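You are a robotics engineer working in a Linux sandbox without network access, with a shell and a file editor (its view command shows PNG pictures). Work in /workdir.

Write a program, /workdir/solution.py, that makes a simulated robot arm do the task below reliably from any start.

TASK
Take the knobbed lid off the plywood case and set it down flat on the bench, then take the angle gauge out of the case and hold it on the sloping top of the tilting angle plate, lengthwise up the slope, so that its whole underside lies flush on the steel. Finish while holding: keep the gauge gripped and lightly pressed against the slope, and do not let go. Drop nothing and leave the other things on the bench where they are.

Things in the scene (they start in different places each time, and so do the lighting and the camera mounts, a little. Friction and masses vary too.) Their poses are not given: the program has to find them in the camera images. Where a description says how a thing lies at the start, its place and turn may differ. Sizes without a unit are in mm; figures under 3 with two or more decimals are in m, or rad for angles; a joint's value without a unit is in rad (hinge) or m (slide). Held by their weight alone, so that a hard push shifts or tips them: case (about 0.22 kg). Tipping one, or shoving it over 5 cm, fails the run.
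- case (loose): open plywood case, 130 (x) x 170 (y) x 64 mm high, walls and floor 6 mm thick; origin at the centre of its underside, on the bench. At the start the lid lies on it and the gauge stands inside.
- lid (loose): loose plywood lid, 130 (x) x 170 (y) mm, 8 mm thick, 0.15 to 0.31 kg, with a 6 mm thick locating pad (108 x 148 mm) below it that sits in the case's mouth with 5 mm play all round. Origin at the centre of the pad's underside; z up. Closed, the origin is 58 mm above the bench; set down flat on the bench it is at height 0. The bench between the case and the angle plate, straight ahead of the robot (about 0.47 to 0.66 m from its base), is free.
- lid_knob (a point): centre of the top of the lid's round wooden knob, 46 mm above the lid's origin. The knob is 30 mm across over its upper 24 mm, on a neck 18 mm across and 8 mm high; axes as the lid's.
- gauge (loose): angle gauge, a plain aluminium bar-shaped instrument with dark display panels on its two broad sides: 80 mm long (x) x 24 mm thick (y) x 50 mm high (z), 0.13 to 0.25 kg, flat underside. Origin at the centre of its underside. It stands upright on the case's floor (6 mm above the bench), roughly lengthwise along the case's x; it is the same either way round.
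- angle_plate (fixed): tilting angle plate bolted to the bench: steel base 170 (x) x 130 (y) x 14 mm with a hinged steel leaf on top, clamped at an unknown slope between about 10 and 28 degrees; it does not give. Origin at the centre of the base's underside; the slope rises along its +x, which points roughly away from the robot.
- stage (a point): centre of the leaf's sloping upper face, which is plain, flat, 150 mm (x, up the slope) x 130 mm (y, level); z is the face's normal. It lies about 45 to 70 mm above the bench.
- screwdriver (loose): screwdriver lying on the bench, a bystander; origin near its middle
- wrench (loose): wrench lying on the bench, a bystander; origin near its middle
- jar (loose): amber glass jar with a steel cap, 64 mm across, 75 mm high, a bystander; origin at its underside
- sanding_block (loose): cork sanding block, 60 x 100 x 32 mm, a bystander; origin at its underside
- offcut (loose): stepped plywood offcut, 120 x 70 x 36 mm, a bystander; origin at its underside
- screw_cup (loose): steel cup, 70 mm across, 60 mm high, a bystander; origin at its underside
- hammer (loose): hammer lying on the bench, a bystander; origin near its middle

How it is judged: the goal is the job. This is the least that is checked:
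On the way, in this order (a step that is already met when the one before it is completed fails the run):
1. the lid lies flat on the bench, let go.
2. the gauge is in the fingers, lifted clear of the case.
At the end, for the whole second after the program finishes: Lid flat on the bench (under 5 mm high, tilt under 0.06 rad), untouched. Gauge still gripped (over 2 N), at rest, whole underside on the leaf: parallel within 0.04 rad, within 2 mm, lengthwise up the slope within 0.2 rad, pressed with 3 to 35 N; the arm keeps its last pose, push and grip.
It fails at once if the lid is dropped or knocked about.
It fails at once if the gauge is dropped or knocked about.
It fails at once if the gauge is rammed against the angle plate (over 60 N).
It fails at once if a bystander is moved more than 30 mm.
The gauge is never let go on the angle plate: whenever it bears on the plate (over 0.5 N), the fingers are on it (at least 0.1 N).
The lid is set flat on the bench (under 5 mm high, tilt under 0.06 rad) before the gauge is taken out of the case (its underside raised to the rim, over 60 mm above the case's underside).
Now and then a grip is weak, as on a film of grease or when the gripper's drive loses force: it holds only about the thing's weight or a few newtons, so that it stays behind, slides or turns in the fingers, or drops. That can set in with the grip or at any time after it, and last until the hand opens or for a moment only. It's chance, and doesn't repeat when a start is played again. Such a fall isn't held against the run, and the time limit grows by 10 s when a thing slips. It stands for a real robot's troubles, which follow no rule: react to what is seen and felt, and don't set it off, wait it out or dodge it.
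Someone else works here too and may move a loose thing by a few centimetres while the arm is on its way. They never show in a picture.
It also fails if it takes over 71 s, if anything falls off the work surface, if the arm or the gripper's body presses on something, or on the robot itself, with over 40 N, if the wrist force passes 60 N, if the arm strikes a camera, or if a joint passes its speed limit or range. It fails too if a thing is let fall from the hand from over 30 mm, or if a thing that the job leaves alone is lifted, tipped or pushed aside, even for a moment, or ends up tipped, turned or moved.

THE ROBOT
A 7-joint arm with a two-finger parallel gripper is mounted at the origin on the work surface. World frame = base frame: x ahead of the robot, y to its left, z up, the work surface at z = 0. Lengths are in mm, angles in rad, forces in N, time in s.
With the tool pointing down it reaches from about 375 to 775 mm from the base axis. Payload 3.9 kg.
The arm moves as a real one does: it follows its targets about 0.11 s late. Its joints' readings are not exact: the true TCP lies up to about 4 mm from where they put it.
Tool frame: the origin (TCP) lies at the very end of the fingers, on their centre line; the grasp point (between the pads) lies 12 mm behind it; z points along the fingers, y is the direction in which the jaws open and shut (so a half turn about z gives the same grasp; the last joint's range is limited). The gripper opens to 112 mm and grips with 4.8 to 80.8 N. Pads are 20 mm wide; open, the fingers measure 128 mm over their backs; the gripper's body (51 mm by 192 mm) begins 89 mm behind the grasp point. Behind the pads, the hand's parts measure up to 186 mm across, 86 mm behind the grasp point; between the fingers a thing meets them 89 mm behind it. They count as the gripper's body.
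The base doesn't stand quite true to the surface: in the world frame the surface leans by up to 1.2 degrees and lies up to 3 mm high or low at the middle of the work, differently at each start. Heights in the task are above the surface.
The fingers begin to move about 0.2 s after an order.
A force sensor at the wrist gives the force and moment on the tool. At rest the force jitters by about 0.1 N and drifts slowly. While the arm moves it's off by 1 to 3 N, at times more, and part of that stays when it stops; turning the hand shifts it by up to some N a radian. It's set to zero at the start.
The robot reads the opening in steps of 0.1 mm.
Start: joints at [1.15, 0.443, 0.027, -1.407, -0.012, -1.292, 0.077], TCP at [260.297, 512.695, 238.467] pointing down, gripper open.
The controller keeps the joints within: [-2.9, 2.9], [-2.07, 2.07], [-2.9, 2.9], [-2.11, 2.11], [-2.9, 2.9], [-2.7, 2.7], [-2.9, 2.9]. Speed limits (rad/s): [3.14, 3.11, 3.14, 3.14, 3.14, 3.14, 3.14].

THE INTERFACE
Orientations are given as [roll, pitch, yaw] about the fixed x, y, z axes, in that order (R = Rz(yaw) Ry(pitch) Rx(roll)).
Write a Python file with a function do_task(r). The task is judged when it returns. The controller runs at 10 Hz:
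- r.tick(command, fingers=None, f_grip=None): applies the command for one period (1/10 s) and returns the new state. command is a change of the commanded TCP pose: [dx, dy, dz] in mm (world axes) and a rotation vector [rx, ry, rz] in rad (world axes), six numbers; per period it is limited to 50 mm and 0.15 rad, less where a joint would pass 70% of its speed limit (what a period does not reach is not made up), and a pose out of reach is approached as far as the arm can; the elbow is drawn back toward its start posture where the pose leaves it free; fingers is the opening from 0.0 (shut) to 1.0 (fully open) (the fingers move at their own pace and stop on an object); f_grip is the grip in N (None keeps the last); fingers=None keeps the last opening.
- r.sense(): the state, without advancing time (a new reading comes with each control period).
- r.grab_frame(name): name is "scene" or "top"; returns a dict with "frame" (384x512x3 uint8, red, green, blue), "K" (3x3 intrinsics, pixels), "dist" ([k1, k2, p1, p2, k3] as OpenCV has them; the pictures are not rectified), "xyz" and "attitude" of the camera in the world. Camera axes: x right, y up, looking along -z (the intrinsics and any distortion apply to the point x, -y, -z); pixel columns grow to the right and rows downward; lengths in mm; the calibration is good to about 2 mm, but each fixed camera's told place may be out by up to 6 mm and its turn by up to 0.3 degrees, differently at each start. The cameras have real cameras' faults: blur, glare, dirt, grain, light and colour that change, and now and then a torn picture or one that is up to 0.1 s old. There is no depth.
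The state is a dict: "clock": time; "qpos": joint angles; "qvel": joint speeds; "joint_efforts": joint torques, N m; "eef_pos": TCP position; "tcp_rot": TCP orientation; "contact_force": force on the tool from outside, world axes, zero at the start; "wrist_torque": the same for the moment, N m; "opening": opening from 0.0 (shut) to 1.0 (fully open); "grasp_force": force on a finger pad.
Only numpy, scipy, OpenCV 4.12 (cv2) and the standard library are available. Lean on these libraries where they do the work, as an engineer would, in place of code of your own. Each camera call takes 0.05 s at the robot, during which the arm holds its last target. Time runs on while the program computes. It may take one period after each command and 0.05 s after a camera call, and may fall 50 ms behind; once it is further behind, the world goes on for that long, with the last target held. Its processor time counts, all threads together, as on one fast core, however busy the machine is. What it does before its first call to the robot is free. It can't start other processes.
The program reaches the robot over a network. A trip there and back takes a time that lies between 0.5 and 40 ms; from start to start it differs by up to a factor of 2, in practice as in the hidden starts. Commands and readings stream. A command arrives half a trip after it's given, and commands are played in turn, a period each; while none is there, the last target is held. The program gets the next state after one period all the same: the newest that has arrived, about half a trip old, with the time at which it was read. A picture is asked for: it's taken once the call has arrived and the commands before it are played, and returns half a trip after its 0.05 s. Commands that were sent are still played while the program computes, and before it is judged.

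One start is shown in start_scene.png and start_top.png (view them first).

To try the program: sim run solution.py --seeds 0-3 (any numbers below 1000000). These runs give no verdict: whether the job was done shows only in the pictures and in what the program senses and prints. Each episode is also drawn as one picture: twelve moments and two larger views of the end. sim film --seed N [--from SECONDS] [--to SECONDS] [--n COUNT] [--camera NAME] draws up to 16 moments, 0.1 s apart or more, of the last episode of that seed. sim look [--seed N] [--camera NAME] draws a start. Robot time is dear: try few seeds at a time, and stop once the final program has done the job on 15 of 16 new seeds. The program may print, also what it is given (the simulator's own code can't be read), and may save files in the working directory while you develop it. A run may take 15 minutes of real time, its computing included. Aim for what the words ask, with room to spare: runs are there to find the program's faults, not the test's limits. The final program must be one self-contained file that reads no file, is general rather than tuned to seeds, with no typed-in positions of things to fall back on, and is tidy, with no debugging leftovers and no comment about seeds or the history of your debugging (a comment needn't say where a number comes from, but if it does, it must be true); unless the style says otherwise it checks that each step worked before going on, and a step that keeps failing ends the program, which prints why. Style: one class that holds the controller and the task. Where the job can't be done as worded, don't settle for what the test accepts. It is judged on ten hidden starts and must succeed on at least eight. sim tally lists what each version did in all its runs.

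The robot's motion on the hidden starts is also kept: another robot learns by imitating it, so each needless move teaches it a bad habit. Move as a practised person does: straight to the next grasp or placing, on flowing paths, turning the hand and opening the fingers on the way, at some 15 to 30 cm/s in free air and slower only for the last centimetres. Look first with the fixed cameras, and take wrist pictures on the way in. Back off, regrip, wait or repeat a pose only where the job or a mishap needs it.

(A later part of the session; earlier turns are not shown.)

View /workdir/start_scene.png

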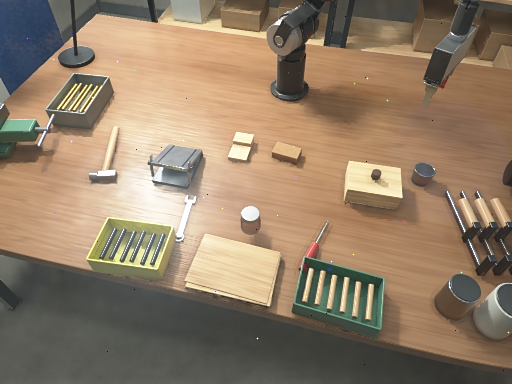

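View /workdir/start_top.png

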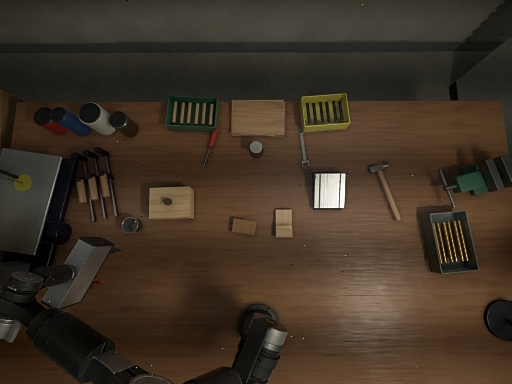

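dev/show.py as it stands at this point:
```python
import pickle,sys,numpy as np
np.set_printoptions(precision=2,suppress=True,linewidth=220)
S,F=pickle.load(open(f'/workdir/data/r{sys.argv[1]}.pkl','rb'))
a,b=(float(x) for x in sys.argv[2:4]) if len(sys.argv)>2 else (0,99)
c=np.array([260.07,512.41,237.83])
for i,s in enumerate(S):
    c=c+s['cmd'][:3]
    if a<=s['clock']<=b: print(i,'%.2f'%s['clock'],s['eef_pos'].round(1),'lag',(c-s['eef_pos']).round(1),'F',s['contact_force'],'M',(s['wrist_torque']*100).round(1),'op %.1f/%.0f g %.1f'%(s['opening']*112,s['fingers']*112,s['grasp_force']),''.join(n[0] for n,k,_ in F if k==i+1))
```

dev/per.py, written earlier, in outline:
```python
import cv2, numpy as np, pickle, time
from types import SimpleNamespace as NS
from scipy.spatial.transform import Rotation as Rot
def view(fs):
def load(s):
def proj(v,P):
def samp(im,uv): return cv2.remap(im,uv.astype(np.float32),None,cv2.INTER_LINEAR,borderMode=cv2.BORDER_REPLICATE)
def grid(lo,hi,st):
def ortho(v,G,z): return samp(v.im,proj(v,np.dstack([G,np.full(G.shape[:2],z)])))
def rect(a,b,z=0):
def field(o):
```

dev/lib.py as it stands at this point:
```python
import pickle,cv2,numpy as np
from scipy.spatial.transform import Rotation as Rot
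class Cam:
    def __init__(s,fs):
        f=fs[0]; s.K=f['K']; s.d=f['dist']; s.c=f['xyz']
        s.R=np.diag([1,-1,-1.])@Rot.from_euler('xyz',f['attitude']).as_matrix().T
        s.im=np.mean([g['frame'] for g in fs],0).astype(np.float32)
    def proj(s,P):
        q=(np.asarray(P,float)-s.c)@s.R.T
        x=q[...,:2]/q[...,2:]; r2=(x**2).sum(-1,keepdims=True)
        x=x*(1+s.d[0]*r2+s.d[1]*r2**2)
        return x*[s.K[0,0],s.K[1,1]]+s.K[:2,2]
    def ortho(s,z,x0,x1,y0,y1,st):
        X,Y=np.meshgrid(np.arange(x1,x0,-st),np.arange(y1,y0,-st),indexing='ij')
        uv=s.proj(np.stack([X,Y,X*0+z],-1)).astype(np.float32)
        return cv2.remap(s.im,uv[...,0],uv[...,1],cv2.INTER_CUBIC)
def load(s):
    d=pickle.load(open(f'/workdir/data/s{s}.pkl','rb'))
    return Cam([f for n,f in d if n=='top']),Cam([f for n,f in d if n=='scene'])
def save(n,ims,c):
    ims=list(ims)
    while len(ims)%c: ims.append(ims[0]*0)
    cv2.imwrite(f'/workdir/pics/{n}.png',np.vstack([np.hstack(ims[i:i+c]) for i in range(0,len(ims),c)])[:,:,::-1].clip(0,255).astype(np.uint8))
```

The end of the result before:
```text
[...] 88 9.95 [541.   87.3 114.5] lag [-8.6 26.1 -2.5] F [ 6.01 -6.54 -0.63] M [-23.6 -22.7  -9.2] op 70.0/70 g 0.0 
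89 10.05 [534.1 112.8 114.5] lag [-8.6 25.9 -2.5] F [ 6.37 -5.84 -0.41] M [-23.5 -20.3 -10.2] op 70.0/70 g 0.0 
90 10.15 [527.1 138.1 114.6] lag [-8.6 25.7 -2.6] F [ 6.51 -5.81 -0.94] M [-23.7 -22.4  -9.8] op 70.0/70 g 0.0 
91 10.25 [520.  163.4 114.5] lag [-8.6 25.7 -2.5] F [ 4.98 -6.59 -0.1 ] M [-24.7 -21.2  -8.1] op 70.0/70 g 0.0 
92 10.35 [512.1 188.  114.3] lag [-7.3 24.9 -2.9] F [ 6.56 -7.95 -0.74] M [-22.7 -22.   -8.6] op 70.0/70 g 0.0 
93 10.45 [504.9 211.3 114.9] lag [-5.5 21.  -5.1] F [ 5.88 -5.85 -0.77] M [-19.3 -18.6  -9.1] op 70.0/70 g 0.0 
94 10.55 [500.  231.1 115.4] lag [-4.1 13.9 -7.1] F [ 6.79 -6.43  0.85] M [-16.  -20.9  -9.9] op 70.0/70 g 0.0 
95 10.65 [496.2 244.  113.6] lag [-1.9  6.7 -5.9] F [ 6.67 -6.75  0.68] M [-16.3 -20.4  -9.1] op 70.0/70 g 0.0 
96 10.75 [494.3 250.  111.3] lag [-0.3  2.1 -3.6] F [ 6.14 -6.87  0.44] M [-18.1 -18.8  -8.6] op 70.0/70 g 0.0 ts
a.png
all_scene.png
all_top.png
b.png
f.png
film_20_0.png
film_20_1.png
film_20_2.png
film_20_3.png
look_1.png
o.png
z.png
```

View /workdir/pics/film_20_0.png

```bash
cd /workdir; for s in 1 2 3; do python dev/show.py $s | awk '/\/0 /' | (head -14; echo ...; tail -9); python dev/show.py $s | grep -A4 ttss; echo; done | cut -c1-150
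cd dev; python - <<'E'
from per import *
from lib import save
ims=[]
for s,c in enumerate([(494,252),(595,-213),(536,364),(523,-371)]):
    S,F=pickle.load(open(f'/workdir/data/r{s}.pkl','rb'))
    for i in (4,5,10,12,14,15):
        v=view([F[i][2]]); p=proj(v,np.array([*c,60.]))
        im=cv2.resize(cv2.getRectSubPix(v.rgb,(80,80),tuple(p)),None,fx=4.5,fy=4.5,interpolation=cv2.INTER_CUBIC); ims.append(im)
save('g',ims,6)
E
```

View /workdir/pics/g.png

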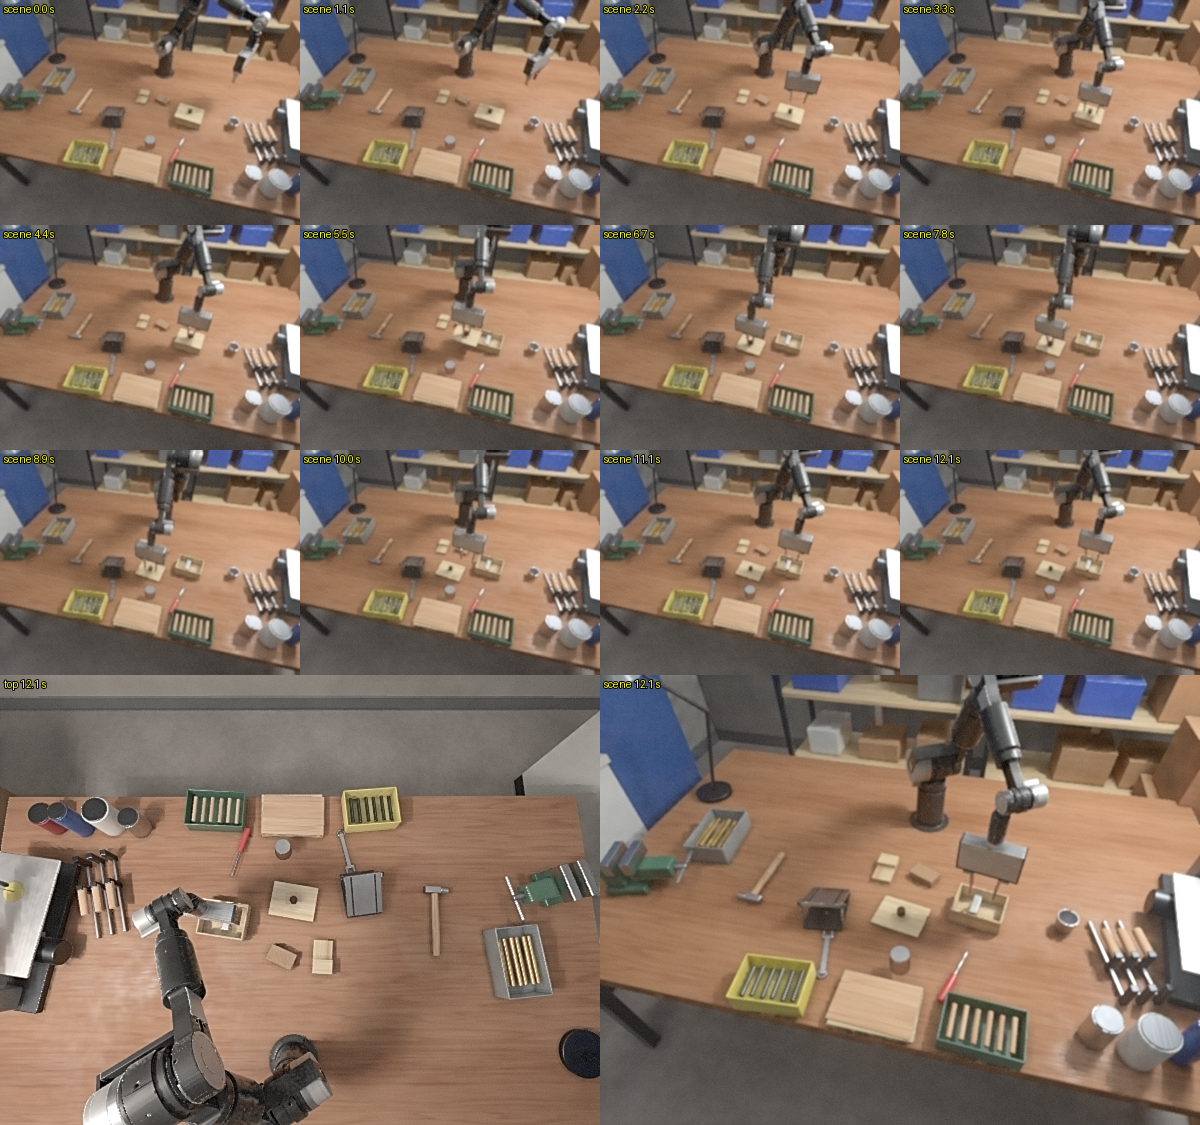

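```text
39 4.73 [ 594.8 -212.8   80.8] lag [-0.1 -0.2 -0.1] F [-3.89 -0.98  0.37] M [-0.8  2.2 -1.8] op 80.1/0 g 0.0 
40 4.83 [ 594.5 -212.8   80. ] lag [ 0.1 -0.2  0.8] F [-3.92 -0.87  0.27] M [ 0.   1.3 -0.7] op 80.1/0 g 0.0 
41 4.93 [ 594.2 -212.5   78.9] lag [ 0.4 -0.5  1.9] F [-4.05 -0.97  0.19] M [ 0.5  1.2 -1.6] op 72.3/0 g 0.0 
42 5.03 [ 593.9 -212.4   78. ] lag [ 0.7 -0.6  2.8] F [-3.9  -1.14 -0.09] M [ 0.9  0.4 -3.1] op 60.4/0 g 0.0 
43 5.13 [ 593.9 -212.5   78.4] lag [ 0.7 -0.5  2.4] F [-3.68 -0.85  0.19] M [ 1.2  0.8 -1.2] op 47.9/0 g 0.0 
44 5.23 [ 594.3 -212.6   79.7] lag [ 0.3 -0.4  1.1] F [-3.76 -0.45  0.14] M [-0.1 -0.3  0.5] op 35.5/0 g 0.0 
45 5.33 [ 594.5 -212.5   80.4] lag [ 0.1 -0.5  0.4] F [-4.06 -0.75 -2.71] M [0.5 3.6 0.6] op 29.3/0 g 40.0 
46 5.43 [ 594.4 -212.5   80.6] lag [ 0.2 -0.5  0.2] F [-3.9  -0.86 -2.74] M [ 1.2  3.8 -1.4] op 29.3/0 g 40.0 
47 5.53 [ 594.6 -212.6   80.9] lag [ 0.  -0.4 -0.1] F [-3.87 -0.86 -2.44] M [ 0.   2.6 -1.2] op 29.3/0 g 40.0 
48 5.63 [ 594.7 -212.6   81.2] lag [-0.1 -0.4 -0.4] F [-3.92 -0.73 -2.6 ] M [ 0.3  4.4 -2.9] op 29.3/0 g 40.0 
49 5.73 [ 594.8 -212.7   81.3] lag [-0.2 -0.3 -0.5] F [-4.09 -0.79 -2.59] M [ 0.1  2.3 -1.1] op 29.3/0 g 40.0 
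50 5.83 [ 594.8 -212.7   81.3] lag [-0.2 -0.3 -0.6] F [-4.08 -0.93 -2.6 ] M [-0.7  3.8 -1.3] op 29.3/0 g 40.0 
51 5.93 [ 594.8 -212.7   81.4] lag [-0.2 -0.3 -0.6] F [-4.06 -0.93 -2.67] M [ 0.1  3.5 -1.1] op 29.3/0 g 40.0 ts
52 6.13 [ 595.  -212.8   81.9] lag [-0.4 -0.2  2.7] F [-4.03 -0.68 -3.18] M [ 2.2  5.1 -0.6] op 29.3/0 g 40.0 
...
79 8.83 [564.2   4.3  27. ] lag [-0.2 -0.3 -1.8] F [-4.01 -1.01 -2.55] M [ 1.5  4.3 -1.2] op 29.3/0 g 40.0 
80 8.93 [564.2   4.3  25.8] lag [-0.2 -0.3 -1.8] F [-4.34 -0.87 -2.86] M [-0.4  3.3 -1.6] op 29.3/0 g 40.0 
81 9.03 [564.2   4.3  24.6] lag [-0.2 -0.3 -1.8] F [-3.99 -1.13 -2.88] M [ 0.1  4.9 -1.1] op 29.3/0 g 40.0 
82 9.13 [564.2   4.3  23.4] lag [-0.2 -0.3 -1.8] F [-4.15 -0.97 -2.58] M [-1.2  2.6 -2.8] op 29.3/0 g 40.0 
83 9.23 [564.3   4.3  22.5] lag [-0.3 -0.3 -2.1] F [-6.49  0.32 12.2 ] M [29.4 65.1 -3.5] op 29.3/0 g 40.0 
84 9.33 [564.3   4.3  22.5] lag [-0.3 -0.3 -2. ] F [-7.35  0.37 13.53] M [32.5 81.4 -2.8] op 29.3/0 g 40.0 
85 9.43 [564.3   4.3  22.4] lag [-0.3 -0.3 -2. ] F [-8.55  0.56 15.64] M [ 36.3 107.7  -1.1] op 29.3/0 g 40.0 
86 9.53 [564.3   4.3  22.4] lag [-0.3 -0.3 -2. ] F [-9.91  0.67 17.78] M [ 38.9 134.   -1.6] op 29.3/0 g 40.0 
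87 9.63 [564.3   4.3  22.4] lag [-0.3 -0.3 -2. ] F [-10.92   0.94  19.92] M [ 42.6 160.9  -1.1] op 29.3/0 g 40.0 
88 9.73 [564.3   4.3  22.4] lag [-0.3 -0.3 -2. ] F [-12.15   1.05  22.06] M [ 46.4 183.7  -0.7] op 29.3/70 g 40.0 ttss
89 10.04 [564.5   4.3  21.2] lag [-0.5 -0.3 -0.8] F [-3.93 -1.13  0.02] M [-1.   1.5 -1.8] op 49.9/70 g 0.0 
90 10.14 [564.4   4.3  21.1] lag [-0.4 -0.3 -0.7] F [-3.97 -1.01  0.12] M [ 1.5  1.9 -1.8] op 62.4/70 g 0.0 
91 10.24 [564.4   4.2  21.1] lag [-0.4 -0.2 -0.7] F [-3.9  -1.02  0.14] M [-0.7  2.8 -3.6] op 69.1/70 g 0.0 
92 10.34 [564.3   4.2  21. ] lag [-0.3 -0.2 -0.6] F [-3.82 -1.03  0.03] M [ 0.9  2.6 -1.8] op 69.9/70 g 0.0 

21 2.90 [536.7 364.3  87.3] lag [-0.3 -0.5 -0.2] F [-1.82 -0.98  0.09] M [ 0.5 -0.7 -2.3] op 80.1/0 g 0.0 
22 3.00 [536.5 363.9  86.4] lag [-0.1 -0.1  0.7] F [-1.51 -1.27  0.12] M [ 1.6 -0.3 -3.6] op 80.1/0 g 0.0 
23 3.10 [536.1 363.8  85.3] lag [ 0.3 -0.   1.8] F [-1.65 -1.11 -0.16] M [ 1.1 -1.6 -1.6] op 72.3/0 g 0.0 
24 3.20 [535.9 363.6  84.3] lag [0.5 0.2 2.8] F [-1.73 -1.33  0.17] M [ 2.6 -1.  -1.8] op 60.4/0 g 0.0 
25 3.30 [535.8 363.5  84.6] lag [0.6 0.3 2.6] F [-1.51 -1.5  -0.03] M [ 0.3 -1.  -2.2] op 47.9/0 g 0.0 
26 3.40 [536.2 363.7  85.8] lag [0.2 0.1 1.3] F [-2.15 -2.8  -0.52] M [-18.8   6.2  -3.4] op 35.5/0 g 0.3 
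27 3.50 [536.3 363.8  86.6] lag [ 0.1 -0.   0.5] F [-1.64 -1.23 -2.34] M [ 1.8 -1.2 -2.2] op 29.3/0 g 40.0 
28 3.60 [536.3 364.   86.9] lag [ 0.1 -0.2  0.2] F [-1.6  -1.26 -2.37] M [ 2.  -1.2 -1.8] op 29.3/0 g 40.0 
29 3.70 [536.4 364.1  87.3] lag [-0.  -0.3 -0.2] F [-1.58 -1.38 -2.4 ] M [ 0.  -1.7 -2.7] op 29.3/0 g 40.0 
30 3.80 [536.5 364.1  87.5] lag [-0.1 -0.3 -0.4] F [-1.55 -1.19 -2.27] M [ 1.1 -3.1 -2.6] op 29.3/0 g 40.0 
31 3.90 [536.6 364.1  87.6] lag [-0.2 -0.3 -0.5] F [-1.64 -1.24 -2.39] M [ 1.6 -2.6 -2. ] op 29.3/0 g 40.0 
32 4.00 [536.6 364.1  87.7] lag [-0.2 -0.3 -0.6] F [-1.58 -1.15 -2.36] M [ 1.2 -1.9 -2. ] op 29.3/0 g 40.0 
33 4.10 [536.6 364.1  87.7] lag [-0.2 -0.3 -0.6] F [-1.6  -1.32 -2.43] M [ 1.5 -2.9 -3.1] op 29.3/0 g 40.0 ts
34 4.31 [536.8 364.1  88.1] lag [-0.4 -0.3  2.7] F [-1.57 -1.32 -2.77] M [ 0.9 -1.4 -3.3] op 29.3/0 g 40.0 
...
67 7.61 [564.2   0.3  28.2] lag [-0.2 -0.4 -1.8] F [-1.62 -1.14 -2.01] M [ 1.7 -1.3 -2.6] op 29.3/0 g 40.0 
68 7.71 [564.2   0.3  27. ] lag [-0.2 -0.3 -1.8] F [-1.88 -1.22 -2.71] M [ 1.5 -3.5 -2.5] op 29.3/0 g 40.0 
69 7.81 [564.2   0.3  25.8] lag [-0.2 -0.3 -1.8] F [-2.02 -1.21 -2.52] M [ 1.8 -2.4 -2. ] op 29.3/0 g 40.0 
70 7.91 [564.2   0.3  24.6] lag [-0.2 -0.3 -1.8] F [-2.02 -1.3  -2.54] M [ 1.4 -3.1 -2.1] op 29.3/0 g 40.0 
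71 8.01 [564.3   0.2  23.5] lag [-0.3 -0.2 -1.9] F [-2.35 -1.84  2.66] M [21.1 16.4 -1.8] op 29.3/0 g 40.0 
72 8.11 [564.3   0.1  23.4] lag [-0.3 -0.2 -1.8] F [-5.47 -0.34 14.03] M [52.4 92.6 -1.3] op 29.3/0 g 40.1 
73 8.21 [564.3   0.1  23.4] lag [-0.3 -0.1 -1.8] F [-7.86 -0.06 18.19] M [ 60.4 143.7  -0.4] op 29.3/0 g 40.1 
74 8.31 [564.3   0.1  23.4] lag [-0.3 -0.2 -1.8] F [-10.08   0.4   22.46] M [ 68.  194.3  -0.8] op 29.3/0 g 40.1 
75 8.41 [564.3   0.1  23.3] lag [-0.3 -0.1 -1.7] F [-10.62   0.82  28.52] M [ 79.9 212.8  -2.9] op 29.3/0 g 40.1 
76 8.51 [564.3   0.1  23.3] lag [-0.3 -0.1 -1.7] F [-12.86   1.09  32.19] M [ 88.3 260.4  -0.3] op 29.3/70 g 40.2 ttss
77 8.81 [564.4   0.2  22.4] lag [-0.4 -0.3 -0.8] F [-1.5  -1.47  0.16] M [ 0.3 -0.  -1.7] op 48.9/70 g 0.0 
78 8.91 [564.3   0.3  22.2] lag [-0.3 -0.3 -0.6] F [-1.7  -1.11  0.05] M [ 1.7 -1.  -1.9] op 61.3/70 g 0.0 
79 9.01 [564.3   0.1  22.1] lag [-0.3 -0.2 -0.5] F [-1.72 -1.16  0.03] M [ 1.8 -0.9 -2. ] op 68.8/70 g 0.0 
80 9.11 [564.2   0.2  22. ] lag [-0.2 -0.2 -0.4] F [-1.67 -1.18 -0.03] M [ 0.3 -1.  -1.7] op 69.9/70 g 0.0 

44 5.22 [ 523.3 -371.1   78.8] lag [-0.  -0.2  0.2] F [ 0.47 -2.09 -0.11] M [-1.4 -1.4 -1. ] op 80.1/0 g 0.0 
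45 5.33 [ 523.  -370.9   77.7] lag [ 0.3 -0.4  1.3] F [ 0.67 -1.82 -0.16] M [-0.9 -0.1  0.3] op 80.1/0 g 0.0 
46 5.42 [ 522.8 -370.5   76.4] lag [ 0.6 -0.8  2.7] F [ 0.44 -1.6  -0.1 ] M [-0.1  0.4 -1. ] op 72.3/0 g 0.0 
47 5.53 [ 522.6 -370.4   76.1] lag [ 0.7 -0.9  2.9] F [ 0.55 -1.69 -0.45] M [-0.8 -1.9 -2.1] op 60.4/0 g 0.0 
48 5.62 [ 522.9 -370.7   77.4] lag [ 0.4 -0.6  1.7] F [ 0.63 -1.75 -0.18] M [-1.4 -0.5 -1.9] op 47.9/0 g 0.0 
49 5.72 [ 523.3 -370.7   78.5] lag [ 0.1 -0.6  0.5] F [ 1.03 -1.02 -0.48] M [11.8 -5.6 -3.2] op 35.5/0 g 0.3 
50 5.83 [ 523.4 -370.8   79. ] lag [-0.  -0.5  0.1] F [ 0.77 -1.68 -2.28] M [-2.3 -2.1 -1.6] op 29.2/0 g 40.0 
51 5.92 [ 523.4 -370.8   79.2] lag [-0.1 -0.5 -0.1] F [ 0.44 -1.6  -2.47] M [-0.4 -2.4 -2.2] op 29.2/0 g 40.0 
52 6.03 [ 523.5 -370.9   79.4] lag [-0.1 -0.4 -0.3] F [ 0.54 -1.72 -2.37] M [-0.1 -0.4 -0.2] op 29.2/0 g 40.0 
53 6.12 [ 523.5 -371.    79.5] lag [-0.2 -0.3 -0.5] F [ 0.63 -1.68 -2.45] M [-0.7 -1.5 -1.6] op 29.2/0 g 40.0 
54 6.22 [ 523.5 -371.    79.6] lag [-0.2 -0.3 -0.6] F [ 0.52 -1.58 -2.39] M [-1.1 -1.8 -0.6] op 29.2/0 g 40.0 
55 6.33 [ 523.5 -371.    79.7] lag [-0.2 -0.3 -0.6] F [ 0.59 -1.56 -2.36] M [ 0.1 -1.5  1. ] op 29.2/0 g 40.0 
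56 6.42 [ 523.5 -371.    79.7] lag [-0.2 -0.3 -0.6] F [ 0.6  -1.61 -2.37] M [-1.1 -0.8 -2.1] op 29.2/0 g 40.0 ts
57 6.62 [ 523.7 -371.1   80.1] lag [-0.4 -0.2  2.7] F [ 0.56 -1.17 -2.54] M [ 0.1  0.2 -1.1] op 29.2/0 g 40.0 
...
92 10.12 [552.1  77.1  28.2] lag [-0.1 -1.1 -1.8] F [ 0.32 -1.44 -2.38] M [-0.8 -0.3 -0.4] op 29.2/0 g 40.0 
93 10.22 [552.1  77.2  27. ] lag [-0.1 -1.2 -1.8] F [ 0.56 -1.77 -2.19] M [-2.5 -0.8 -1.3] op 29.2/0 g 40.0 
94 10.32 [552.1  77.3  25.8] lag [-0.1 -1.3 -1.8] F [ 0.18 -1.98 -2.44] M [ 0.1 -1.4 -1.9] op 29.2/0 g 40.0 
95 10.43 [552.1  77.2  24.6] lag [-0.1 -1.2 -1.8] F [-0.   -1.95 -2.56] M [-2.7 -1.8 -0.9] op 29.2/0 g 40.0 
96 10.53 [552.2  77.   24. ] lag [-0.3 -1.  -2.4] F [-2.66  1.09 13.48] M [34.3 63.8 -3.9] op 29.2/0 g 40.0 
97 10.62 [552.3  77.   24. ] lag [-0.3 -1.  -2.4] F [-3.82  0.97 14.61] M [29.4 92.2 -4.3] op 29.2/0 g 40.0 
98 10.72 [552.2  77.   24. ] lag [-0.3 -1.  -2.3] F [-3.84  0.86 14.87] M [30.7 94.7 -3.9] op 29.2/0 g 40.0 
99 10.82 [552.3  77.   24. ] lag [-0.3 -1.  -2.4] F [-4.04  0.81 15.34] M [28.9 96.3 -1.6] op 29.2/0 g 40.0 
100 10.93 [552.2  77.   24. ] lag [-0.3 -1.  -2.4] F [-4.16  0.87 15.54] M [27.3 98.6 -1.9] op 29.2/0 g 40.0 
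101 11.03 [552.3  77.   24. ] lag [-0.3 -1.  -2.4] F [-4.21  0.84 15.8 ] M [ 25.9 101.2  -3.7] op 29.2/70 g 40.0 ttss
102 11.33 [552.3  76.4  22.3] lag [-0.4 -0.4 -0.6] F [ 0.19 -1.71 -0.4 ] M [-2.6  1.4 -1.9] op 49.8/70 g 0.0 
103 11.43 [552.2  76.3  22.1] lag [-0.3 -0.3 -0.5] F [ 0.27 -1.67 -0.32] M [-2.6 -0.3 -1.1] op 62.3/70 g 0.0 
104 11.53 [552.3  76.2  22.1] lag [-0.3 -0.2 -0.5] F [ 0.15 -1.63 -0.34] M [-0.8  2.7 -2.7] op 69.1/70 g 0.0 
105 11.63 [552.3  76.3  22.1] lag [-0.3 -0.3 -0.5] F [ 0.19 -1.67 -0.28] M [-2.2  0.2 -2.3] op 69.9/70 g 0.0
```

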